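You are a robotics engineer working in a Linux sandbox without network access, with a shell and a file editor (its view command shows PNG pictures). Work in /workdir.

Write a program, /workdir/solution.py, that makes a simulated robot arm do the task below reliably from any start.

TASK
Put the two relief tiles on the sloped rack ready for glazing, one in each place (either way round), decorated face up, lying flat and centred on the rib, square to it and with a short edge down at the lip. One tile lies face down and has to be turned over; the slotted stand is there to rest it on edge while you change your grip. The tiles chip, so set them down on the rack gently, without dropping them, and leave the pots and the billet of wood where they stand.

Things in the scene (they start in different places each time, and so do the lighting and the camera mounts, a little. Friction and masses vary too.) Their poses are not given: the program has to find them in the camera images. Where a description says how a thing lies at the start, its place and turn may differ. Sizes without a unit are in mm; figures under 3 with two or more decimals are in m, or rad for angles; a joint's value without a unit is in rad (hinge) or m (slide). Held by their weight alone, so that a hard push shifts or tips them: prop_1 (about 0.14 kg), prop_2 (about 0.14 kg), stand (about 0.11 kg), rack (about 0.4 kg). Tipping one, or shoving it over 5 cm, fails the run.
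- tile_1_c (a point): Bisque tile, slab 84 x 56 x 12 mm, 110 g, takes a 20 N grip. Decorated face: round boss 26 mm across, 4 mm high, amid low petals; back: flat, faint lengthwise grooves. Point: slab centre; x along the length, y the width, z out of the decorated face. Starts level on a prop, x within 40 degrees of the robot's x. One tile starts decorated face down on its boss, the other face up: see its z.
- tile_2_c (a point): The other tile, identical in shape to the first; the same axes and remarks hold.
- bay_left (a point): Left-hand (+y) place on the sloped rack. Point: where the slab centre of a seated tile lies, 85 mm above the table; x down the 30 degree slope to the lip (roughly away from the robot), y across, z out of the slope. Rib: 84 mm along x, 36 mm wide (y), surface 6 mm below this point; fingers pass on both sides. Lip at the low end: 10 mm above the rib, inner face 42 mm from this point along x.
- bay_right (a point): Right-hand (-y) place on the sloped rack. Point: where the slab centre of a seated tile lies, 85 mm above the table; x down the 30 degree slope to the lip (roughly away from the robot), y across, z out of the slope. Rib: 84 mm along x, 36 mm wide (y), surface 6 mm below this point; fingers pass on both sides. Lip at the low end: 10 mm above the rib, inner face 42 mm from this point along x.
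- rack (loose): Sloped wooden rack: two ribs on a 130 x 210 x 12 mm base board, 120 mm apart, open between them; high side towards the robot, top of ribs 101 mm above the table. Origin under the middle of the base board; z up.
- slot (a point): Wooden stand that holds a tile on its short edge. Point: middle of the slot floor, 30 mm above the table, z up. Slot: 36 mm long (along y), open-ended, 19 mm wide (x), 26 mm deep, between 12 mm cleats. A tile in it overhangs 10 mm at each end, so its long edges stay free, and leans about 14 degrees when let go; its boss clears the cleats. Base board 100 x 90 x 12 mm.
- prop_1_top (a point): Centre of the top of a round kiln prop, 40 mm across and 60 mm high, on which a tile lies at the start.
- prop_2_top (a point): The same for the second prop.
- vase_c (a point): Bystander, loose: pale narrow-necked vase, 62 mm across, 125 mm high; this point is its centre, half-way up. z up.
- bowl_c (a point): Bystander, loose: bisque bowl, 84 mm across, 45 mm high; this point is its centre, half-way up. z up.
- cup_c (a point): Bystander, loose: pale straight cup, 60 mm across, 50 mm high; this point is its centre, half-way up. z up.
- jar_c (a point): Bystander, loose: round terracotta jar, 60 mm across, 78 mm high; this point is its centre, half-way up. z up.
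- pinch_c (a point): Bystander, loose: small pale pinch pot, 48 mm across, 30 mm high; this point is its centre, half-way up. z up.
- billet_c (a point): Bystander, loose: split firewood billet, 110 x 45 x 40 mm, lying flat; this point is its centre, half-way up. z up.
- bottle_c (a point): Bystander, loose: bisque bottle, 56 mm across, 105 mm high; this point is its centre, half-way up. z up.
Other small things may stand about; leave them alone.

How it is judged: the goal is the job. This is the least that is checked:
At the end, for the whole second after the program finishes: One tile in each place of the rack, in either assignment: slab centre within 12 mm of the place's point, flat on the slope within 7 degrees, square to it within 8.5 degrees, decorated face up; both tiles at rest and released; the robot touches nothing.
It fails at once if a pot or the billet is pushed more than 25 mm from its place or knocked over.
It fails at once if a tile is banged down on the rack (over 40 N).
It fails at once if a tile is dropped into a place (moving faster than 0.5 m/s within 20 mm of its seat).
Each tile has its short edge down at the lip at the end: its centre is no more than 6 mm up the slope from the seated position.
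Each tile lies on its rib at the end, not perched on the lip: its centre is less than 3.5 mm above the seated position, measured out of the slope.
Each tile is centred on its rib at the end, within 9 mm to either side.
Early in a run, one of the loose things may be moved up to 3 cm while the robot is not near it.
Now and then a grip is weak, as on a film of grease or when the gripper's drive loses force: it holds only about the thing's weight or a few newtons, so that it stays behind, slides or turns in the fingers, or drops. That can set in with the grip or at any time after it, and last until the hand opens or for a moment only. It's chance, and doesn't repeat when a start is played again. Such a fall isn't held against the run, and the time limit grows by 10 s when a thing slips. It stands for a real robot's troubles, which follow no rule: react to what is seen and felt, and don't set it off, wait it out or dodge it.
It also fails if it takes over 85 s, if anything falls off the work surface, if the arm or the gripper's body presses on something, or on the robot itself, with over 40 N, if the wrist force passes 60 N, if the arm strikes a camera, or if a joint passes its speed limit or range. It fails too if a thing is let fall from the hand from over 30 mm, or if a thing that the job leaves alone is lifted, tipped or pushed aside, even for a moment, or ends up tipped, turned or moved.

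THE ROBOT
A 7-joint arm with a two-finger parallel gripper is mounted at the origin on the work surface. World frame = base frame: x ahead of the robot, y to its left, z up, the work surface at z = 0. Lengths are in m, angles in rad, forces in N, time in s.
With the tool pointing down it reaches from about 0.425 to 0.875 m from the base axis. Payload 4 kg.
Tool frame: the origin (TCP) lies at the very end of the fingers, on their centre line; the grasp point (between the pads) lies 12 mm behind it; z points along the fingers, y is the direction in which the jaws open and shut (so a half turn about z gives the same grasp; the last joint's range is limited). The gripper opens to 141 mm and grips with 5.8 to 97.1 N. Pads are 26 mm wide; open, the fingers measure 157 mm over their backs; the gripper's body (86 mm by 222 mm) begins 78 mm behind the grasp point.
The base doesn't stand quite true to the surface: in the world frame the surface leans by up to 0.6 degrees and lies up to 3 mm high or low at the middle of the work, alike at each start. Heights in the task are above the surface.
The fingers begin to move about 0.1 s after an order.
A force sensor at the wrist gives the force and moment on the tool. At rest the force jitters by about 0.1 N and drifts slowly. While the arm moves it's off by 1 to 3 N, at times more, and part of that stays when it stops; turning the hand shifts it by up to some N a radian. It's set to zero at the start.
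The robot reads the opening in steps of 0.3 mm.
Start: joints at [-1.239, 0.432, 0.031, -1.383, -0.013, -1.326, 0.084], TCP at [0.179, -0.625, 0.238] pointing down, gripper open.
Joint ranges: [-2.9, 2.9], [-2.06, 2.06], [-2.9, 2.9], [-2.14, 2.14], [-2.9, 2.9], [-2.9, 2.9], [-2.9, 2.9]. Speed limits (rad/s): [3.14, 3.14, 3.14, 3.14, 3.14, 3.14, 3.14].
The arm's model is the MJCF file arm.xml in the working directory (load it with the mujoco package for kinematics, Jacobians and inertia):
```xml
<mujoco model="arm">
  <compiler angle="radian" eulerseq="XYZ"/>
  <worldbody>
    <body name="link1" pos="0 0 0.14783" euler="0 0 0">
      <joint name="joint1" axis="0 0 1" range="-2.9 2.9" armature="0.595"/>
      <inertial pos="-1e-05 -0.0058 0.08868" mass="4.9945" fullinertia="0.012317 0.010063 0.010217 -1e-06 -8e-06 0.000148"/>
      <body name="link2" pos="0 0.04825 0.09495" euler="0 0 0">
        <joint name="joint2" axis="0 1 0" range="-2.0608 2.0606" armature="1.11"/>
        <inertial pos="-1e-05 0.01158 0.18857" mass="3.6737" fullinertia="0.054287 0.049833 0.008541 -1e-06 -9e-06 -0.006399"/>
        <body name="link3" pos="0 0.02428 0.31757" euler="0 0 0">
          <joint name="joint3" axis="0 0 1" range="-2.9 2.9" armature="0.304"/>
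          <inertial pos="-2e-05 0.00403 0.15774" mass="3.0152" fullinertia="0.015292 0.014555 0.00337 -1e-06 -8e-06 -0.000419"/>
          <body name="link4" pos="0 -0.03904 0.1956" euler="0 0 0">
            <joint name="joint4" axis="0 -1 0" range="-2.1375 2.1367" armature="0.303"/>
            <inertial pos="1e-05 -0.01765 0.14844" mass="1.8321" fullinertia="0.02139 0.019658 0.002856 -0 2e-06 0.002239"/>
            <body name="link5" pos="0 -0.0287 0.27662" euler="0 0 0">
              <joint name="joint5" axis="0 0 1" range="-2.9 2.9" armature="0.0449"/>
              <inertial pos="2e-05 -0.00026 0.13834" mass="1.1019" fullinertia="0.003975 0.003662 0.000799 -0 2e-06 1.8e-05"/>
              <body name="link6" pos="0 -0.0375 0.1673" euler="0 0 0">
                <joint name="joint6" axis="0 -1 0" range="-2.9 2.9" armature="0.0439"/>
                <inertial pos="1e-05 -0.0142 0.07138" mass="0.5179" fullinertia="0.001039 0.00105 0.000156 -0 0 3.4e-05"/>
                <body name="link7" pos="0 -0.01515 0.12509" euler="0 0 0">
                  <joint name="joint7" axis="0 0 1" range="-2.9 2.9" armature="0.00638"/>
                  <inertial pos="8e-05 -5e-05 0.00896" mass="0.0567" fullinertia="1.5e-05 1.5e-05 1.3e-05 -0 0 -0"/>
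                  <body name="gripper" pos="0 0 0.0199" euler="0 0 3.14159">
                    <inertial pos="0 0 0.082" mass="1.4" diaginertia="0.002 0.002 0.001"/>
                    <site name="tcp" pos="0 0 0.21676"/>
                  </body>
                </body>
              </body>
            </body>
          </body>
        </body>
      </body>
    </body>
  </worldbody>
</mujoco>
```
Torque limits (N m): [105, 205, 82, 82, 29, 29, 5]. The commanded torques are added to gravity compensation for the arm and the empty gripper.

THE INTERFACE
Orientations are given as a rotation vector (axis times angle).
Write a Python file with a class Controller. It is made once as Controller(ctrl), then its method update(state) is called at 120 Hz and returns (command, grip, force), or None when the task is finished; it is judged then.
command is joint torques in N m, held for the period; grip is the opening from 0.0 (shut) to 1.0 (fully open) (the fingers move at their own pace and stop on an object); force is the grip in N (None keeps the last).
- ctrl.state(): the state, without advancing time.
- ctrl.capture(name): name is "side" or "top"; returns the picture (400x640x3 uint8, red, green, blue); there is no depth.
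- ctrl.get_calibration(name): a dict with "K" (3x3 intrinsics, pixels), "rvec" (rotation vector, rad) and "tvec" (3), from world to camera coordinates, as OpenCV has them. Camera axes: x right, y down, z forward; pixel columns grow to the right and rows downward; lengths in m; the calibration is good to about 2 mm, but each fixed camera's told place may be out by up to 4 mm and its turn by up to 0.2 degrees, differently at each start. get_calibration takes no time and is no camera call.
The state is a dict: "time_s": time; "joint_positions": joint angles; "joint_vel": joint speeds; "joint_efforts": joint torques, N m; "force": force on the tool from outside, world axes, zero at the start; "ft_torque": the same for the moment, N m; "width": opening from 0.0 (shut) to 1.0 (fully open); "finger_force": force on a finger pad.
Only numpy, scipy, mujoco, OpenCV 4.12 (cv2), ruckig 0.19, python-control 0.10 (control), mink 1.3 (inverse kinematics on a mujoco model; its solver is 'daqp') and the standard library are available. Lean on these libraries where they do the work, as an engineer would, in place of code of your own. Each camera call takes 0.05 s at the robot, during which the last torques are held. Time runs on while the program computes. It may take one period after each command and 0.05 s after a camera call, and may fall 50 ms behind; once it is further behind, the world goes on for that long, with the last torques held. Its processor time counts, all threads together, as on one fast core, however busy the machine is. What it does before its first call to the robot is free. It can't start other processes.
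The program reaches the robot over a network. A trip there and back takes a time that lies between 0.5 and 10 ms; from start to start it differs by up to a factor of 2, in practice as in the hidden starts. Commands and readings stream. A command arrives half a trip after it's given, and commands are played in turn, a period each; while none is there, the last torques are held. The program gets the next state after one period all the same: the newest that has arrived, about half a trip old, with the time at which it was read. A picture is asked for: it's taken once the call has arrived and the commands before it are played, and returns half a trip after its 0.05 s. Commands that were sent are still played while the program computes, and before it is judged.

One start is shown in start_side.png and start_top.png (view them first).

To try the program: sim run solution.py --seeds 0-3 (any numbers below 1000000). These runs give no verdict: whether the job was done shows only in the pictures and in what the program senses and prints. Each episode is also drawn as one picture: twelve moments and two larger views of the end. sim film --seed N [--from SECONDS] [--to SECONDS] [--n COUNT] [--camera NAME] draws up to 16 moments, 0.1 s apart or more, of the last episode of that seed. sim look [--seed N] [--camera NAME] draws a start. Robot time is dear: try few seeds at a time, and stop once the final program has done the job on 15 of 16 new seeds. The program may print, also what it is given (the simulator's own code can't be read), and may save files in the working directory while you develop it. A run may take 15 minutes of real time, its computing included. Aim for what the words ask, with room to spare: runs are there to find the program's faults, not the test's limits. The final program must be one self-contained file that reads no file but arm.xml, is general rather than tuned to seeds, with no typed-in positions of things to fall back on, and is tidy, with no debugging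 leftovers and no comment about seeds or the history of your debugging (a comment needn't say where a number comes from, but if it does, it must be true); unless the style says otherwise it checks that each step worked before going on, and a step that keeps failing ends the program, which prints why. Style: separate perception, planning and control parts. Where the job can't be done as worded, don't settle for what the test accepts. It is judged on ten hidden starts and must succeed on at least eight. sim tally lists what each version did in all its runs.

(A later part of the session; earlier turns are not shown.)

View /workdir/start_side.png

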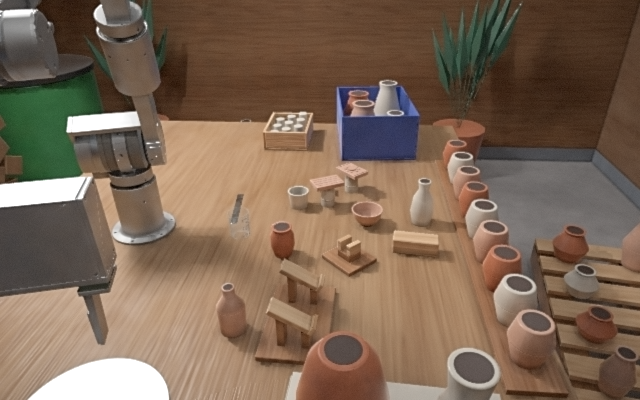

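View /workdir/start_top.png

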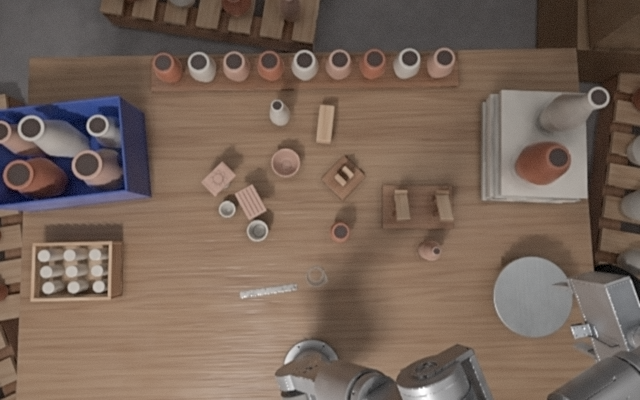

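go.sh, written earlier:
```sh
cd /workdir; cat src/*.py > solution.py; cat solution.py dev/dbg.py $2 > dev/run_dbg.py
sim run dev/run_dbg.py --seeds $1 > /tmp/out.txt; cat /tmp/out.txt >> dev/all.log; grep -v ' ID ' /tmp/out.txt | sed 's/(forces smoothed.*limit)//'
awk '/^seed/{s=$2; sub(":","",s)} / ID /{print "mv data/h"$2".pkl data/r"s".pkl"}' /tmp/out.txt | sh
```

```bash
cd /workdir; PYTHONPATH=dev python - <<'E'
from ed import *
span(B,"    return [box((-13, 13)",None,'''    return [box((-half_width, half_width), (side * inner, side * (inner + thickness)), span) for side in (1, -1)
            for half_width, thickness, span in ((13, 9.5, (-20, 0)), (14.5, 12, (-50, -20)), (16, 15, (-88, -50)))]


''')
# ---------------- perception
sub(C,"self.poses, self.scores = {}, {}","self.poses, self.scores, self.seen = {}, {}, {}")
sub(C,"self.poses[name], self.scores[name] = found.pose, found.score","self.poses[name], self.scores[name], self.seen[name] = found")
span(C,"    def follow(self","def find_placed_tile",'''    def prop_under(self, tile):
        return next((prop for prop in TILES.values()
                     if distance(self.poses[prop] @ shift(z=PROP.height), self.poses[tile]) < 30 * MM), None)

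    def follow(self, views, without=None):
        """Find again whatever is no longer seen at its place; return the names of what has moved."""
        moved = []
        for name in [name for name in self.scores if name != without]:
            shape, pose, blockers = SHAPES[name], self.poses[name], self.boxes(name)
            stayed = judge(shape, pose, views, blockers)
            in_doubt = stayed.seen > 0.2 and stayed.score < 0.8 * self.scores[name]
            if abs(pose[2, 2]) < 0.95 or not (in_doubt or stayed.seen > self.seen[name] + 0.15):
                continue
            guess = slide(shape, [pose], np.eye(3)[:2], 35 * MM, views, blockers) if in_doubt else pose
            found = fit(shape, guess, views, blockers, SLID)
            if not in_doubt or found.score > max(stayed.score + 0.12, 0.7 * self.scores[name]):
                if name in TILES and (prop := self.prop_under(name)):
                    self.poses[prop] = shift(*(found.pose - pose)[:2, 3]) @ self.poses[prop]
                self.poses[name], self.seen[name] = found.pose, found.seen
                if distance(pose, found.pose) > 3 * MM:
                    moved.append(name)
        return moved

    def refine(self, name, views, spread):
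        found = fit(SHAPES[name], self.poses[name], views, self.boxes(name), spread)
        if found.score > RECOGNISED and found.seen > 0.25:
            self.poses[name] = found.pose


def find_held_tile(expected, jaw_axis, views, blockers):
    """The tile in the jaws, and whether it has clearly slid or turned between the pads."""
    free = np.abs(jaw_axis @ expected[:3, :3]) < 0.5
    spread = np.r_[free * 4 * MM, ~free * 5 * DEG]
    firm = fit(TILE, expected, views, blockers, 0.03 * spread)
    turned = [expected @ turn(*~free * angle) for angle in HALF_TURN]
    loose = fit(TILE, slide(TILE, turned, expected[:3, :3].T[free], 30 * MM, views, blockers), views, blockers, spread)
    change = np.linalg.norm(apply(loose.pose, TILE.points) - apply(firm.pose, TILE.points), axis=1).max()
    slipped = change > 3 * MM and loose.score > max(firm.score + 0.12, TILE_SEEN)
    return (loose if slipped else firm), slipped


def find_tile_in_bay(bay, guess, views, blockers):
    """The tile lying on a bay's rib, unless the views clearly show it some other way."""
    seat = inverse(bay) @ guess
    flat = bay @ shift(*seat[:2, 3]) @ turn(z=np.arctan2(seat[1, 0], seat[0, 0]))
    lying, anyhow = (fit(TILE, flat, views, blockers, spread) for spread in (SLID, ANYHOW))
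    return anyhow if anyhow.score > lying.score + 0.1 else lying


''')
span(C,"def find_placed_tile",None,'''def find_tile_in_slot(upright, views, blockers):
    """The tile on its edge in the stand, where it may have come to lean either way."""
    foot = shift(x=TILE_LENGTH / 2 - SLOT_DEPTH / 2)
    return best_of(fit(TILE, upright @ foot @ turn(y=lean * DEG) @ inverse(foot), views, blockers, IN_SLOT)
                   for lean in (0, 14, -14))


def find_lost_tile(scene, tile, views, guesses):
    """The tile wherever it has come to rest, from views that the arm does not block."""
    blockers, guesses = scene.boxes(tile), list(guesses)
    for height in np.array([8, 22, 45, 68, 90]) * MM:
        guesses += search(TILE, views[0], height, HALF_TURN)
    for lie, height in ((turn(x=np.pi / 2), TILE_WIDTH / 2), (turn(y=np.pi / 2), TILE_LENGTH / 2),
                        *((turn(*axis * sign * 40 * DEG), 30 * MM) for axis in np.eye(3)[:2] for sign in (1, -1))):
        tipped = BoxShape(placed(TILE.boxes, lie), 5 * MM)
        guesses += [pose @ lie for pose in search(tipped, views[0], height, HALF_TURN)]
    other, = (scene.poses[name] for name in TILES if name != tile)
    fits = [fit(TILE, pose, views, blockers, ANYHOW, (3, 1.5, 0.8)) for pose in guesses if distance(pose, other) > 25 * MM]
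    found = max(fits, key=lambda f: f.score * min(f.seen, 0.7))
    nearest_to_face_on = max(views, key=lambda v: abs(found.pose[:3, 2] @ unit(v.camera.eye - found.pose[:3, 3])))
    last = scene.poses[tile]
    if distance(found.pose, last) < 20 * MM and abs(agreement := found.pose[:3, 2] @ last[:3, 2]) > 0.9:
        return found._replace(pose=found.pose @ turn(x=np.pi * (agreement < 0)))
    return found._replace(pose=with_true_face(found.pose, nearest_to_face_on))


''')
sub(C,"ON_TABLE = doubt(5, 5, 1.5, 0.2, 0.2, 4)\n",'''ON_TABLE = doubt(5, 5, 1.5, 0.2, 0.2, 4)
SLID = doubt(4, 4, 0.05, 0.05, 0.05, 3)
NUDGED = doubt(0.5, 0.15, 0.05, 0.02, 0.02, 0.3)
IN_SLOT = doubt(0.1, 0.1, 2, 0.3, 3, 0.1)
ANYHOW = doubt(5, 5, 6, 10, 10, 6)
''')
sub(C,"RECOGNISED = 0.25\n","RECOGNISED, TILE_SEEN = 0.25, 0.33\n")
# ---------------- planning
sub(D,"(-50, 0)))]","(-50, -7)))]  # Sunk a little: Planner.grips keeps the fingers off it.")
span(D,"    def gap(self","def arch(",'''    def gaps(self, path, opening):
        """The least gap at each of the joint waypoints."""
        self.model.body("left finger").pos[1] = opening / 2
        self.model.body("right finger").pos[1] = -opening / 2
        gaps = []
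        for q in path:
            self.data.qpos[:] = q
            mujoco.mj_kinematics(self.model, self.data)
            mujoco.mj_collision(self.model, self.data)
            share = np.where(self.exact[self.data.contact.geom].any(axis=1), 1, self.ROUGH_SHARE)
            gaps.append((self.data.contact.dist * share).min(initial=self.RANGE * self.ROUGH_SHARE))
        return np.array(gaps)

    def free_path(self, start, goal, opening):
        """The lowest arch from start to goal that keeps well away from everything, or else the roomiest."""
        options = []
        for lift in (0, 0.06, 0.12, 0.2, 0.3, 0.45):
            path = arch(start, goal, lift)
            gaps = self.gaps(path, opening)
            wanted = np.minimum(*(0.9 * gaps[end] + 0.06 * abs(path - path[end]).max(axis=1) for end in (0, -1)))
            spare = (gaps - np.minimum(wanted, 22 * MM)).min()
            if spare >= 0:
                return path
            if gaps.min() > min(5 * MM, gaps[0] - MM, 0.7 * gaps[-1]):
                options.append((spare, path))
        if not options:
            raise StepFailed("there is no free path")
        return max(options, key=lambda option: option[0])[1]


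''')
span(D,"# Places for a tile",None,'''# A place for a tile: the thing that bears it, and which of that thing's seats.
Place = namedtuple("Place", "thing seat")
PROP_SEATS = [shift(z=PROP.height + TILE_THICKNESS / 2 + BOSS_HEIGHT * down) @ turn(z=quarter * np.pi / 2) @ turn(x=np.pi * down)
              for down in (0, 1) for quarter in range(4)]
SLOT_SEATS = [shift(z=SLOT_FLOOR + TILE_LENGTH / 2) @ turn(z=facing) @ turn(y=np.pi / 2) for facing in (0, np.pi)]
SEATS = {"rack": BAYS, "stand": SLOT_SEATS, **dict.fromkeys(TILES.values(), PROP_SEATS)}


def places_on(*things):
    return [Place(thing, seat) for thing in things for seat in range(len(SEATS[thing]))]


def place_pose(scene, place):
    return scene.poses[place.thing] @ SEATS[place.thing][place.seat]


def tilt(tool):
    return np.arccos(np.clip(-tool[2, 2], -1, 1))


def gripped_width(grip):
    return TILE_WIDTH if abs(grip[1, 1]) > 0.5 else TILE_LENGTH


def above(tool):
    """The pose to which the tool withdraws: upwards, but without moving sideways against the tile."""
    direction = unit(UP - tool[2, 1] * tool[:3, 1])
    return shift(*direction * (85 * MM + max(0, 50 * MM - tool[2, 3]))) @ tool


# path: joint waypoints straight up from where the tile rests; opening: of the jaws on that path.
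Visit = namedtuple("Visit", "path opening cost")
# grip: the tool's pose in the tile's frame, once that frame is turned by relabel (a half turn or none).
Transfer = namedtuple("Transfer", "relabel grip pick place put")
Chain = namedtuple("Chain", "cost transfers")


class Planner:
    """Finds the cheapest chain of transfers that gets a tile face up into each bay.

    The tile goes there directly if it can, else by way of the stand, where it may be turned
    about once more. A tile that lies awkwardly is first put on a free prop.
    """

    ANGLES = np.arange(0, 181, 7.5) * DEG
    RELABELS = (np.eye(4), turn(z=np.pi))
    STEEPEST = 69 * DEG
    JAW_ROOMS = (22 * MM, 11 * MM)
    TRANSFER_COST = 10.0
    NO_CHAIN = Chain(np.inf, [])

    def __init__(self, arm, collisions, scene, tile, q):
        self.arm, self.collisions, self.scene, self.tile, self.q = arm, collisions, scene, tile, q
        self.visits, self.chains = {}, {}
        taken = [scene.prop_under(other) for other in TILES if other != tile]
        self.props = places_on(*(prop for prop in TILES.values() if prop not in taken))
        collisions.arrange(scene, tile)

    def plan(self, bays):
        """The chain to each of the bays."""
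        start, rest = Chain(0, []), self.scene.poses[self.tile]
        self.to_rack(start, rest, bays)
        if not any(self.chains.get(bay, self.NO_CHAIN).cost < 5 * self.TRANSFER_COST for bay in bays):
            self.extend(start, rest, self.props, any_grip=True)
            for place in sorted(set(self.props) & set(self.chains), key=lambda place: self.chains[place].cost)[:4]:
                self.to_rack(self.chains[place], place_pose(self.scene, place), bays)
        return {bay: self.chains.get(bay, self.NO_CHAIN) for bay in bays}

    def nearest_put(self, grip, bays):
        """The shortest way to set down a tile that is in the hand, or None."""
        options = []
        for relabel, place in itertools.product(self.RELABELS, bays + places_on("stand") + self.props):
            if gripped_width(grip) == TILE_WIDTH or place in self.props:
                if put := self.visit(place_pose(self.scene, place) @ relabel @ grip, gripped_width(grip)):
                    options.append(Transfer(relabel, relabel @ grip, None, place, put))
        return min(options, key=lambda t: np.linalg.norm(t.put.path[-1] - self.q) + 0.1 * t.put.cost, default=None)

    def to_rack(self, before, rest, bays):
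        slots = places_on("stand")
        self.extend(before, rest, bays + slots)
        for places, slot in itertools.product((slots, bays), slots):
            if slot in self.chains:
                self.extend(self.chains[slot], place_pose(self.scene, slot), places)

    def grips(self, tile, any_grip):
        """(grip, cost) pairs for a resting tile: across its width at the middle, unless any grip will do.

        The angle is 0 from the decorated face, 90 degrees from the -x end and 180 from the back.
        """
        holds = [(0, 0)] + any_grip * [(0, 22 * MM), (0, -22 * MM), (np.pi / 2, 0)]
        tips = np.array(list(itertools.product((-13, 13), (-45, 45), [0]))) * MM
        for (crosswise, along), angle in itertools.product(holds, self.ANGLES[::1 + any_grip]):
            grip = turn(z=crosswise) @ shift(x=along) @ turn(y=np.pi - angle) @ shift(z=PAD_DEPTH)
            if tilt(tile @ grip) > self.STEEPEST:
                continue
            least = 2.5 * MM - apply(inverse(self.scene.table) @ tile @ grip, tips)[:, 2].min()
            upwards = unit(tile[2, :3] - (tile[2, :3] @ grip[:3, 1]) * grip[:3, 1])
            deepest = PAD_DEPTH * np.cos(tilt(tile @ grip)) + 13 * MM * abs((tile @ grip)[2, 0])
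            for rise, spin in itertools.product({max(least, r * MM) for r in (0, 6, 10)}, (0, np.pi)):
                if rise < deepest + MM:
                    yield shift(*upwards * rise) @ grip @ turn(z=spin), (0.4 * rise + 0.1 * abs(along)) / MM

    def extend(self, before, rest, places, any_grip=False):
        """Add a transfer from rest to the chain before, and keep the cheapest chain to each place."""
        q = before.transfers[-1].put.path[-1] if before.transfers else self.q
        options = []
        for relabel in self.RELABELS:
            for (grip, cost), place in itertools.product(self.grips(rest @ relabel, any_grip), places):
                tools = rest @ relabel @ grip, place_pose(self.scene, place) @ grip
                if tilt(tools[1]) < self.STEEPEST:
                    cost += self.TRANSFER_COST + sum((tilt(tool) / (45 * DEG)) ** 3 for tool in tools)
                    options.append((before.cost + cost, relabel, grip, place, tools))
        for cost, relabel, grip, place, tools in sorted(options, key=lambda option: option[0]):
            best, width = self.chains.get(place, self.NO_CHAIN).cost, gripped_width(grip)
            if cost < best - 0.5 and (pick := self.visit(tools[0], width)) and (put := self.visit(tools[1], width)):
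                travel = abs(pick.path[-1] - q).max() + 2 * abs(put.path[-1] - pick.path[-1]).max()
                cost += pick.cost + put.cost + 0.3 * travel
                if cost < best:
                    self.chains[place] = Chain(cost, before.transfers + [Transfer(relabel, grip, pick, place, put)])

    def visit(self, tool, width):
        """How to come down to a tool pose, or None if it is out of reach or obstructed."""
        key = (width, *np.round(tool, 5).ravel())
        if key not in self.visits:
            paths = (self.arm.line(q, above(tool)) for q in self.arm.postures(tool))
            self.visits[key] = next((self.rate(path, width) for path in paths if path is not None), None)
        return self.visits[key]

    def rate(self, path, width):
        options = []
        for rank, room in enumerate(self.JAW_ROOMS):
            gap = self.collisions.gaps([*path, (path[0] + path[1]) / 2], width + room).min()
            if gap > 1.5 * MM:
                twisted = 0.5 * path[0, 2] ** 2 + 0.3 * path[0, 4] ** 2
                options.append(Visit(path, width + room, twisted + 1.5 * rank + max(0, 9 - gap / MM) ** 2 / 5))
            if gap > 9 * MM:
                break
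        return min(options, key=lambda visit: visit.cost, default=None)


''')
# ---------------- control
sub(E,"[1.2, 1.0, 1.3, 1.4, 1.8, 1.8, 2.2]","[0.9, 0.9, 1.2, 1.3, 1.7, 1.7, 2.0]")
sub(E,"[2.5, 2.5, 3.0, 3.5, 5.0, 5.0, 6.0]","[1.5, 2.0, 2.5, 3.0, 4.0, 4.0, 5.0]")
sub(E,"TOOL_ACCELERATION = 1.5\n","TOOL_ACCELERATION = 1.0\n    TOUCH_SPEED, TOUCH_FORCE = 0.015, 2.8\n    NEAR_SPEED, BUMP_FORCE = 0.12, 6.0\n")
span(E,"    def move_straight","    def move_jaws",'''    def move_straight(self, goal, speed=NEAR_SPEED, until=lambda: False, settle=0.1):
        path = self.arm.line(self.q, goal)
        if path is None:
            raise StepFailed("a straight move is out of reach")
        return (yield from self.follow(path, speed, until, settle))

    def feel_towards(self, goal, speed=NEAR_SPEED, force=BUMP_FORCE, settle=0.15):
        """Move the tool in a line; stop and return True if it meets a force that lasts."""
        heading, before = unit((goal - self.arm.tool_pose(self.q))[:3, 3]), self.force

        def resistance():
            return (before - self.force) @ heading

        for _ in range(4):
            if not (yield from self.move_straight(goal, speed, lambda: resistance() > force, settle)):
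                return False
            if resistance() > force / 2:
                break
        return True

    def touch(self, goal):
        return (yield from self.feel_towards(goal, self.TOUCH_SPEED, self.TOUCH_FORCE))

''')
sub(E,'''    @property
    def squeeze(self):
        return np.mean(self.squeezes)
''','''    @property
    def holding(self):
        """Whether something keeps the jaws from closing."""
        return self.opening > self.jaws + 4 * MM

    @property
    def holding_firmly(self):
        return self.holding and np.mean(self.squeezes) > self.GRIP_FORCE / 2
''')
# ---------------- task
span(F,"    MOST_FAILURES","    def __init__","    MOST_FAILURES, MOST_STEPS, GRIP_TRIES = 6, 20, 3\n    LAST_CHECK_TIME = 80.0\n\n")
sub(F,"        self.scene = None\n",'''        self.scene = None
        self.tile = None  # The tile that has been touched and not yet seen at rest again.
        self.grip = None  # The tool's pose in that tile's frame.
''')
sub(F,"        yield from robot.hold(0)\n        self.scene.follow(robot.look())\n","        yield from robot.hold(0)\n        yield from self.notice_changes()\n")
span(F,"    def rack_tiles","class Controller",'''    def notice_changes(self):
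        """Return whether anything has moved; if the arm hides much of it, step aside for a better look."""
        moved = self.scene.follow(self.robot.look())
        if moved:
            self.report(f"{', '.join(moved)} moved")
        if any(self.scene.seen[name] < 0.7 for name in moved if name not in BYSTANDERS):
            yield from self.travel(self.parked)
            self.scene.follow(self.robot.look())
        return bool(moved)

    def report(self, message):
        print(f"{self.robot.state['time_s']:.1f} s: {message}")

    def rack_tiles(self):
        failures = 0
        for _ in range(self.MOST_STEPS):
            try:
                if self.tile and self.robot.carrying and self.robot.holding:
                    yield from self.set_down_nearby()
                elif self.tile:
                    yield from self.find_tile_again()
                elif self.waiting_tiles():
                    yield from self.carry_out(*self.next_transfer())
                else:
                    return (yield from self.check_rack())
            except StepFailed as failure:
                failures += 1
                if failures > self.MOST_FAILURES:
                    raise GiveUp(f"too many steps have failed; the last time, {failure}") from None
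                self.report(failure)
        raise GiveUp("the job is taking too many steps")

    def bay_of(self, tile):
        """The bay in which a tile is properly seated, or None."""
        for bay in places_on("rack"):
            seat = inverse(place_pose(self.scene, bay)) @ self.scene.poses[tile]
            if ((abs(seat[:3, 3]) < np.array([4.5, 6.5, 3]) * MM).all()
                    and min(seat[2, 2], abs(seat[0, 0])) > np.cos(5.5 * DEG)):
                return bay
        return None

    def waiting_tiles(self):
        return [tile for tile in TILES if self.bay_of(tile) is None]

    def free_bays(self):
        taken = [self.bay_of(tile) for tile in TILES if tile != self.tile]
        return [bay for bay in places_on("rack") if bay not in taken]

    def planner(self, tile):
        return Planner(self.arm, self.collisions, self.scene, tile, self.robot.q)

    def next_transfer(self):
        """Share out the free bays at the least cost, and start with the tile that is quickest done."""
        tiles, bays = self.waiting_tiles(), self.free_bays()
        plans = {tile: self.planner(tile).plan(bays) for tile in tiles}
        sharings = [{tile: plans[tile][bay] for tile, bay in zip(tiles, order)}
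                    for order in itertools.permutations(bays)]
        chains = min(sharings, key=lambda sharing: sum(min(chain.cost, 100) for chain in sharing.values()))
        tile = min(tiles, key=lambda name: chains[name].cost)
        if not chains[tile].transfers:
            raise GiveUp(f"no grip that is in reach and clear of the other things gets {tile} onto the rack")
        return tile, chains[tile].transfers[0]

    def carry_out(self, tile, transfer):
        self.robot.jaws = transfer.pick.opening
        yield from self.travel(transfer.pick.path[-1])
        if not (yield from self.notice_changes()):
            yield from self.pick(tile, transfer)
            yield from self.put(transfer)

    def travel(self, goal):
        robot = self.robot
        self.collisions.arrange(self.scene, self.tile, inverse(self.grip) if robot.carrying else None)
        path = self.collisions.free_path(robot.q, goal, robot.opening if robot.carrying else robot.jaws)
        yield from robot.follow(path, until=lambda: robot.carrying and not robot.holding, settle=0.35)

    def withdraw(self):
        tool = self.arm.tool_pose(self.robot.q)
        if tool[2, 3] < 0.125:
            yield from self.robot.move_straight(above(tool))

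    def pick(self, tile, transfer):
        """Grip the tile and lift it; while the grip feels weak, leave it where it was and grip again."""
        robot = self.robot
        self.tile, self.grip = tile, transfer.grip
        tool = self.scene.poses[tile] @ transfer.relabel @ transfer.grip
        if (yield from robot.feel_towards(tool, settle=0.3)):
            raise StepFailed(f"the fingers met something on the way down to {tile}")
        for _ in range(self.GRIP_TRIES):
            yield from robot.close(gripped_width(self.grip))
            if abs(robot.opening - gripped_width(self.grip)) > 3 * MM:
                raise StepFailed(f"the jaws did not close squarely on {tile}")
            if robot.holding_firmly:
                robot.carrying = True
                if not (yield from robot.move_straight(above(tool), until=lambda: not robot.holding_firmly)):
                    return self.check_grip(robot.look())
                self.check_grip(robot.look())
                yield from robot.feel_towards(tool, 2 * robot.TOUCH_SPEED, robot.TOUCH_FORCE)
                if not robot.holding or distance(robot.tool, tool) > 8 * MM:
                    raise StepFailed(f"{tile} slid in a weak grip")
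            self.report(f"the grip on {tile} is weak")
            yield from robot.open(transfer.pick.opening)
            yield from robot.move_straight(tool)
        raise StepFailed(f"the grip on {tile} stays weak")

    def check_grip(self, views):
        """See that the tile is still in the hand as it was gripped."""
        if not self.robot.holding:
            raise StepFailed(f"{self.tile} has slipped out of the fingers")
        tool = self.robot.tool
        found, slipped = find_held_tile(tool @ inverse(self.grip), tool[:3, 1], views, self.scene.boxes(self.tile))
        self.grip = inverse(found.pose) @ tool
        self.scene.poses[self.tile] = found.pose
        if slipped:
            raise StepFailed(f"{self.tile} has shifted in the fingers")

    def put(self, transfer):
        robot, scene, place = self.robot, self.scene, transfer.place
        self.grip = transfer.grip
        yield from self.travel(transfer.put.path[-1])
        views = robot.look()
        self.check_grip(views)
        if moved := scene.follow(views, without=self.tile):
            raise StepFailed(f"{', '.join(moved)} moved")
        if place.thing == "stand":
            scene.refine("stand", views, NUDGED)
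        lower = self.lower_into_bay if place.thing == "rack" else self.lower_straight
        yield from lower(place)
        scene.poses[self.tile] = robot.tool @ inverse(self.grip)
        yield from robot.open(transfer.put.opening)
        yield from self.withdraw()
        self.check_placed(place)

    def lower_straight(self, place):
        """Lower the tile into the slot or onto a prop until it touches down."""
        robot, tool = self.robot, place_pose(self.scene, place) @ self.grip
        blocked = ((yield from robot.feel_towards(shift(z=SLOT_DEPTH + 7 * MM) @ tool, settle=0.35))
                   or (yield from robot.feel_towards(shift(z=5 * MM) @ tool, 2 * robot.TOUCH_SPEED, robot.TOUCH_FORCE)))
        if not blocked:
            yield from robot.touch(shift(z=-4 * MM) @ tool)
        if robot.tool[2, 3] - tool[2, 3] > 12 * MM:
            raise StepFailed(f"{self.tile} met something on the way down to the {place.thing}")

    def lower_into_bay(self, place):
        """Touch the rib a little way up the slope, then slide down to the lip."""
        robot, seat = self.robot, place_pose(self.scene, place)
        if not (yield from robot.feel_towards(seat @ shift(-6 * MM, 0, 8 * MM) @ self.grip, 0.07, settle=0.25)):
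            yield from robot.touch(seat @ shift(-2 * MM, 0, -4 * MM) @ self.grip)
        height = (inverse(seat) @ robot.tool @ inverse(self.grip))[2, 3]
        if height > 5 * MM:
            raise StepFailed(f"{self.tile} met something above its rib")
        yield from robot.touch(seat @ shift(1 * MM, 0, height + 0.3 * MM) @ self.grip)

    def check_placed(self, place):
        scene, tile = self.scene, self.tile
        views, blockers = self.robot.look(), scene.boxes(tile)
        if place.thing == "rack":
            found = find_tile_in_bay(place_pose(scene, place), scene.poses[tile], views, blockers)
        elif place.thing == "stand":
            found = find_tile_in_slot(scene.poses[tile], views, blockers)
        else:
            found = fit(TILE, place_pose(scene, place), views, blockers, SLID, (3, 1.5, 0.8))
        if found.score < TILE_SEEN:
            raise StepFailed(f"{tile} is not seen where it was let go")
        scene.record(tile, found)
        if place.thing == "rack" and self.bay_of(tile) is None:
            raise StepFailed(f"{tile} does not look seated")
        self.tile = None

    def check_rack(self):
        """If there is time, see once more, with the arm out of the way, that both tiles are seated face up."""
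        if self.robot.state["time_s"] > self.LAST_CHECK_TIME:
            return
        yield from self.travel(self.parked)
        views, scene = self.robot.look(), self.scene
        bays = {tile: self.bay_of(tile) for tile in TILES}
        scene.refine("rack", views, NUDGED)
        for tile, bay in bays.items():
            found = find_tile_in_bay(place_pose(scene, bay), scene.poses[tile], views, scene.boxes(tile))
            scene.poses[tile] = with_true_face(found.pose, views[0])
            if found.score < TILE_SEEN or self.bay_of(tile) is None:
                self.tile = tile
                raise StepFailed(f"the last check does not show {tile} seated")

    def set_down_nearby(self):
        """After trouble with the tile still in the hand, put it in the nearest place that its grip allows."""
        yield from self.withdraw()
        transfer = self.planner(self.tile).nearest_put(self.grip, self.free_bays())
        if transfer is None:
            raise GiveUp(f"there is nowhere to set {self.tile} down as it is now held")
        yield from self.put(transfer)

    def find_tile_again(self):
        """Get the empty hand out of the cameras' way, and search for the tile."""
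        robot, scene = self.robot, self.scene
        yield from robot.open(max(robot.jaws, robot.opening + 11 * MM * robot.holding))
        yield from self.withdraw()
        yield from self.travel(self.parked)
        views = robot.look()
        scene.follow(views, without=self.tile)
        guesses = [scene.poses[self.tile]] + [place_pose(scene, place) for place in places_on("rack", "stand")]
        scene.record(self.tile, find_lost_tile(scene, self.tile, views, guesses))
        for prop in set(TILES.values()) - set(map(scene.prop_under, TILES)):
            scene.refine(prop, views, SLID)
        self.tile = None


''')
G='/workdir/dev/dbg.py'
span(G,"_h=find_held","_l=find_lost",'''_h=find_held_tile
def find_held_tile(e,*a):
    f,s=_h(e,*a);print(_t(),' held',_d(inverse(e)@f.pose),'%.2f %.2f'%f[1:],s);return f,s
_p=find_tile_in_slot
def find_tile_in_slot(e,v,b):
    f=_p(e,v,b);print(_t(),' inslot',_d(inverse(e)@f.pose),'%.2f %.2f'%f[1:]);return f
_b=find_tile_in_bay
def find_tile_in_bay(e,*a):
    f=_b(e,*a);print(_t(),' inbay',_d(inverse(e)@f.pose),'%.2f %.2f'%f[1:]);return f
''')
sub(G,"def g(s,seat,grip):\n        i=len(LOG);r=yield from o(s,seat,grip)","def g(s,place):\n        seat=place_pose(s.scene,place);grip=s.grip;i=len(LOG);r=yield from o(s,place)")
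sub(G,"lower_into_slot","lower_straight");sub(G,"t,x.place,","t,tuple(x.place),")
sub(G,"round(distance(p0[n],sc.poses[n])/MM,1)","round(float(distance(p0[n],sc.poses[n])/MM),1)")
E
sed -i 's/Planner(arm,col,sc,k).plan(arm.SEEDS\[0\],\[0,1\])/{b.seat:c for b,c in Planner(arm,col,sc,k,arm.SEEDS[0]).plan(places_on("rack")).items()}/; s/range(40)/range(*map(int,sys.argv[1:]))/' dev/d4.py; OMP_NUM_THREADS=1 python dev/d4.py 0 4 && sh dev/go.sh 3-6
```

```text
0 0.58 [array([0.619, 0.66 ]), array([ 0.559, -0.621])]     0 38.0 [(-45, -45), (-7, 8), (-45, 15)] [ 0.2 -2.8 -2.8  0.1  0.2 -0.9]     1 28.0 [(-45, -45), (15, 45)] [ 0.2 -2.8 -0.3  0.9]    up {0: 12.0, 1: 11.0}  t 2.6 2.8
1 0.57 [array([0.62 , 0.665]), array([ 0.56 , -0.616])]    up {0: 11.0, 1: 11.0}     0 27.0 [(-60, 30), (-45, 15)] [ 0.9 -0.4  0.3 -0.6]     1 26.0 [(-60, 30), (-38, 22)] [ 0.9 -0.4  0.2 -0.9]  t 2.0 2.0
2 0.56 [array([0.624, 0.663]), array([ 0.562, -0.621])]     0 27.0 [(-60, 30), (-38, 22)] [ 0.1 -0.8  0.2 -0.9]     1 27.0 [(-60, 30), (-38, 22)] [ 0.1 -0.8  0.2 -1. ]    up {0: 11.0, 1: 11.0}  t 2.6 2.6
3 0.47 [array([0.618, 0.661]), array([ 0.56 , -0.624])]    up {0: 11.0, 1: 11.0}     0 27.0 [(60, 30), (-38, 22)] [-1.4 -0.8 -0.1 -1. ]     1 27.0 [(60, 30), (-38, 22)] [-1.4 -0.8 -0.1 -0.9]  t 2.2 2.1
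seed 3: stopped at 50.06 s: the program stopped with an error, or used up its computing time (50.06 s, 2.09 s of it while the program computed)
  peaks : {'wrist_N': 3.12, 'joint_speed': 0.5}
  printed:
    Traceback (most recent call last):
      File "/workdir/dev/run_dbg.py", line 1370, in update
        T=min((inverse(place_pose(sc,b))@sc.poses[t] for b in(0,1)),key=lambda T:np.linalg.norm(T[:3,3]))
      File "/workdir/dev/run_dbg.py", line 1370, in <genexpr>
        T=min((inverse(place_pose(sc,b))@sc.poses[t] for b in(0,1)),key=lambda T:np.linalg.norm(T[:3,3]))
                       ~~~~~~~~~~^^^^^^
      File "/workdir/dev/run_dbg.py", line 736, in place_pose
        return scene.poses[place.thing] @ SEATS[place.thing][place.seat]
                           ^^^^^^^^^^^
    AttributeError: 'int' object has no attribute 'thing'
    5.1  MOVED rack [20.9 -8.3 -0. ]
    5.1 s: rack moved
    5.1 plan tile 1 ('rack', 0) [0, 30] 0.0 0.0
    10.8  held [-0.   0.  -0.1] [ 0. -0.  0.] 0.59 0.52 False
    13.0  held [-0.1  0.   0. ] [-0.  0. -0.] 0.62 0.47 False
    16.2   lower_into_bay [ 1.1  0.3 -0.7] [ 0. -0.  0.] Fmax 3.6 end 0.3
    17.9  inbay [-0.2 -1.8 -0. ] [ 0.   0.  -1.1] 0.62 0.54
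    17.9 plan tile 2 ('stand', 0) [60, 30] 0.7 0.1
    25.7  held [0.  0.  0.1] [ 0. -0.  0.] 0.63 0.54 False
    29.4  held [-0.   0.   0.1] [-0. -0. -0.] 0.48 0.45 False
    32.7   lower_straight [-0.1 -0.8  1.5] [-0.2 -0.2 -0.2] Fmax 3.6 end 2.9
    34.4  inslot [-0.   0.   0.1] [ 0.3  1.  -0. ] 0.62 0.48
    34.4 plan tile 2 ('rack', 1) [38, 23] 0.0 0.0
    40.5  held [-0.   0.  -0.1] [ 0.  -0.1 -0. ] 0.52 0.91 False
    42.7  held [-0.1  0.  -0. ] [-0.  0.  0.] 0.46 0.41 False
    46.0   lower_into_bay [ 1.   0.4 -0.3] [-0.  0.  0.] Fmax 3.1 end 0.4
    47.7  inbay [-0.7 -0.1 -0. ] [ 0.   0.  -0.5] 0.60 0.59
    49.9  inbay [-0.4 -0.5 -0. ] [ 0.  -0.  -0.7] 0.66 1.00
    49.9  inbay [-0.8 -0.  -0. ] [ 0.  -0.  -0.9] 0.68 1.00
    Both tiles are seated on the rack.
seed 4: stopped at 53.45 s: the program stopped with an error, or used up its computing time (53.45 s, 2.83 s of it while the program computed)
  peaks : {'wrist_N': 4.99, 'joint_speed': 0.36}
  printed:
    Traceback (most recent call last):
      File "/workdir/dev/run_dbg.py", line 1370, in update
        T=min((inverse(place_pose(sc,b))@sc.poses[t] for b in(0,1)),key=lambda T:np.linalg.norm(T[:3,3]))
      File "/workdir/dev/run_dbg.py", line 1370, in <genexpr>
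        T=min((inverse(place_pose(sc,b))@sc.poses[t] for b in(0,1)),key=lambda T:np.linalg.norm(T[:3,3]))
                       ~~~~~~~~~~^^^^^^
      File "/workdir/dev/run_dbg.py", line 736, in place_pose
        return scene.poses[place.thing] @ SEATS[place.thing][place.seat]
                           ^^^^^^^^^^^
    AttributeError: 'int' object has no attribute 'thing'
    5.1  MOVED rack [18.  -8.7 -0. ]
    5.1 s: rack moved
    5.1 plan tile 2 ('rack', 0) [15, 15] 0.0 0.0
    10.8  held [-0. -0. -0.] [-0.  0.  0.] 0.53 0.53 False
    12.9  held [-0. -0. -0.] [0.  0.1 0. ] 0.53 0.45 False
    16.1   lower_into_bay [ 0.4 -0.6 -0.3] [-0.  0. -0.] Fmax 3.8 end 2.6
    17.9  inbay [-1.1 -2.  -0. ] [0.  0.  0.7] 0.55 0.57
    17.9 plan tile 1 ('stand', 1) [38, 52] 0.3 0.0
    25.8  held [0.1 0.  0. ] [-0.  0.  0.] 0.51 0.56 False
    29.7  held [ 0.1 -0.  -0.3] [-0.  -0.1  0. ] 0.45 0.54 False
    32.8   lower_straight [-1.9 -0.4  0.4] [ 0.1 -0.2  0.1] Fmax 5.6 end 4.8
    34.5  inslot [ 0.  -0.  -1.3] [-0.3 -0.6 -0. ] 0.60 0.61
    34.5 plan tile 1 ('rack', 1) [14, 45] 1.1 1.1
    41.9  held [ 0. -0.  0.] [-0.  -0.1  0. ] 0.39 0.35 False
    45.7  held [ 0.   0.  -0.1] [-0.  0. -0.] 0.37 0.44 False
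    48.9   lower_into_bay [-0.1  0.4  0.7] [ 0.  -0.1  0.1] Fmax 3.8 end 3.1
    50.7  inbay [-0.5 -0.7 -0. ] [0.  0.  1.5] 0.55 0.64
    53.2  inbay [ 0.1  0.2 -0. ] [ 0.   0.  -1.2] 0.55 1.00
    53.2  inbay [ 0.9 -1.2  0. ] [ 0.   0.  -1.4] 0.56 1.00
    Both tiles are seated on the rack.
seed 5: stopped at 48.91 s: the program stopped with an error, or used up its computing time (48.91 s, 2.3 s of it while the program computed)
  peaks : {'wrist_N': 10.11, 'joint_speed': 0.64}
  printed:
    Traceback (most recent call last):
      File "/workdir/dev/run_dbg.py", line 1370, in update
        T=min((inverse(place_pose(sc,b))@sc.poses[t] for b in(0,1)),key=lambda T:np.linalg.norm(T[:3,3]))
      File "/workdir/dev/run_dbg.py", line 1370, in <genexpr>
        T=min((inverse(place_pose(sc,b))@sc.poses[t] for b in(0,1)),key=lambda T:np.linalg.norm(T[:3,3]))
                       ~~~~~~~~~~^^^^^^
      File "/workdir/dev/run_dbg.py", line 736, in place_pose
        return scene.poses[place.thing] @ SEATS[place.thing][place.seat]
                           ^^^^^^^^^^^
    AttributeError: 'int' object has no attribute 'thing'
    5.2  MOVED rack [-25.3  11.8  -0. ]
    5.2 s: rack moved
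    5.2 plan tile 2 ('rack', 0) [15, 15] 0.0 0.0
    10.6  held [ 0. -0. -0.] [ 0. -0. -0.] 0.35 0.37 False
    12.7  held [-0.   0.  -0.1] [-0.  0.  0.] 0.39 0.44 False
    15.8   lower_into_bay [-0.5 -0.8  0.2] [-0.   0.1  0.1] Fmax 4.7 end 4.1
    17.5  inbay [-2.  -2.7 -0. ] [ 0.  -0.  -1.8] 0.49 0.57
    17.5 plan tile 1 ('stand', 1) [45, 45] 0.0 0.1
    23.5  held [ 0. -0.  0.] [-0. -0.  0.] 0.61 0.67 False
    26.6  held [ 0.   0.  -0.1] [-0.  0.  0.] 0.39 0.77 False
    29.6   lower_straight [-3.2  0.5  0.4] [-0.  -0.1  0.1] Fmax 4.1 end 3.6
    31.3  inslot [ 0.  0. -1.] [ 0.1 -0.3 -0. ] 0.45 0.91
    31.3 plan tile 1 ('rack', 1) [15, 45] 0.0 0.4
    38.2  held [0. 0. 0.] [ 0. -0. -0.] 0.53 0.13 False
    41.6  held [ 0.1 -0.   0. ] [ 0.  -0.1 -0. ] 0.61 0.39 False
    44.7   lower_into_bay [-2.6 -0.3  0.2] [-0.2 -0.1  0.1] Fmax 11.0 end 10.5
    46.4  inbay [-1.  -0.8 -0. ] [0.  0.  0.7] 0.58 0.74
    48.7  inbay [-2.5 -0.9 -0. ] [0.  0.  0.3] 0.55 1.00
    48.7  inbay [-2.9 -0.7 -0. ] [ 0.   0.  -1.9] 0.56 1.00
    Both tiles are seated on the rack.
seed 6: stopped at 47.60 s: the program stopped with an error, or used up its computing time (47.6 s, 2.12 s of it while the program computed)
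  peaks : {'wrist_N': 5.52, 'joint_speed': 0.51}
  printed:
    Traceback (most recent call last):
      File "/workdir/dev/run_dbg.py", line 1370, in update
        T=min((inverse(place_pose(sc,b))@sc.poses[t] for b in(0,1)),key=lambda T:np.linalg.norm(T[:3,3]))
      File "/workdir/dev/run_dbg.py", line 1370, in <genexpr>
        T=min((inverse(place_pose(sc,b))@sc.poses[t] for b in(0,1)),key=lambda T:np.linalg.norm(T[:3,3]))
                       ~~~~~~~~~~^^^^^^
      File "/workdir/dev/run_dbg.py", line 736, in place_pose
        return scene.poses[place.thing] @ SEATS[place.thing][place.seat]
                           ^^^^^^^^^^^
    AttributeError: 'int' object has no attribute 'thing'
    5.1  MOVED rack [23.6 -2.8  0. ]
    5.1 s: rack moved
    5.1 plan tile 1 ('rack', 0) [0, 30] 0.0 0.0
    10.8  held [-0.  -0.  -0.1] [ 0.  -0.1 -0. ] 0.37 0.50 False
    13.2  held [-0.   0.  -0.1] [-0. -0.  0.] 0.44 0.40 False
    16.3   lower_into_bay [-0.3 -0.3  2. ] [ 0.   0.1 -0.3] Fmax 5.5 end 4.6
    18.0  inbay [-2.4 -1.1 -0. ] [ 0.  -0.  -1.8] 0.67 0.50
    18.0 plan tile 2 ('stand', 0) [67, 22] 0.1 0.3
    24.8  held [-0.  0.  0.] [ 0. -0. -0.] 0.69 0.34 False
    27.4  held [ 0. -0. -0.] [0. 0. 0.] 0.42 0.22 False
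    30.5   lower_straight [-1.6 -0.6  0.3] [ 0.  -0.1 -0. ] Fmax 4.7 end 3.2
    32.2  inslot [ 0.  -0.  -0.2] [-0.1 -1.5  0. ] 0.55 0.44
    32.2 plan tile 2 ('rack', 1) [29, 30] 0.0 0.1
    38.0  held [ 0.1  0.  -0. ] [-0.   0.1 -0. ] 0.47 0.72 False
    40.5  held [-0.  -0.  -0.1] [ 0.  0. -0.] 0.35 0.42 False
    43.5   lower_into_bay [-1.  -0.3  0.8] [ 0.  -0.1 -0.1] Fmax 7.3 end 5.7
    45.3  inbay [-0. -0. -0.] [0.  0.  0.1] 0.64 0.58
    47.4  inbay [-1.5 -1.3  0. ] [-0.  -0.  -1.6] 0.54 1.00
    47.4  inbay [0.8 0.1 0. ] [0.  0.  0.1] 0.59 0.99
    Both tiles are seated on the rack.
seed 3 drawn, picture: /workdir/pics/film_52_3.png
seed 4 drawn, picture: /workdir/pics/film_52_4.png
seed 5 drawn, picture: /workdir/pics/film_52_5.png
seed 6 drawn, picture: /workdir/pics/film_52_6.png
4 run
```

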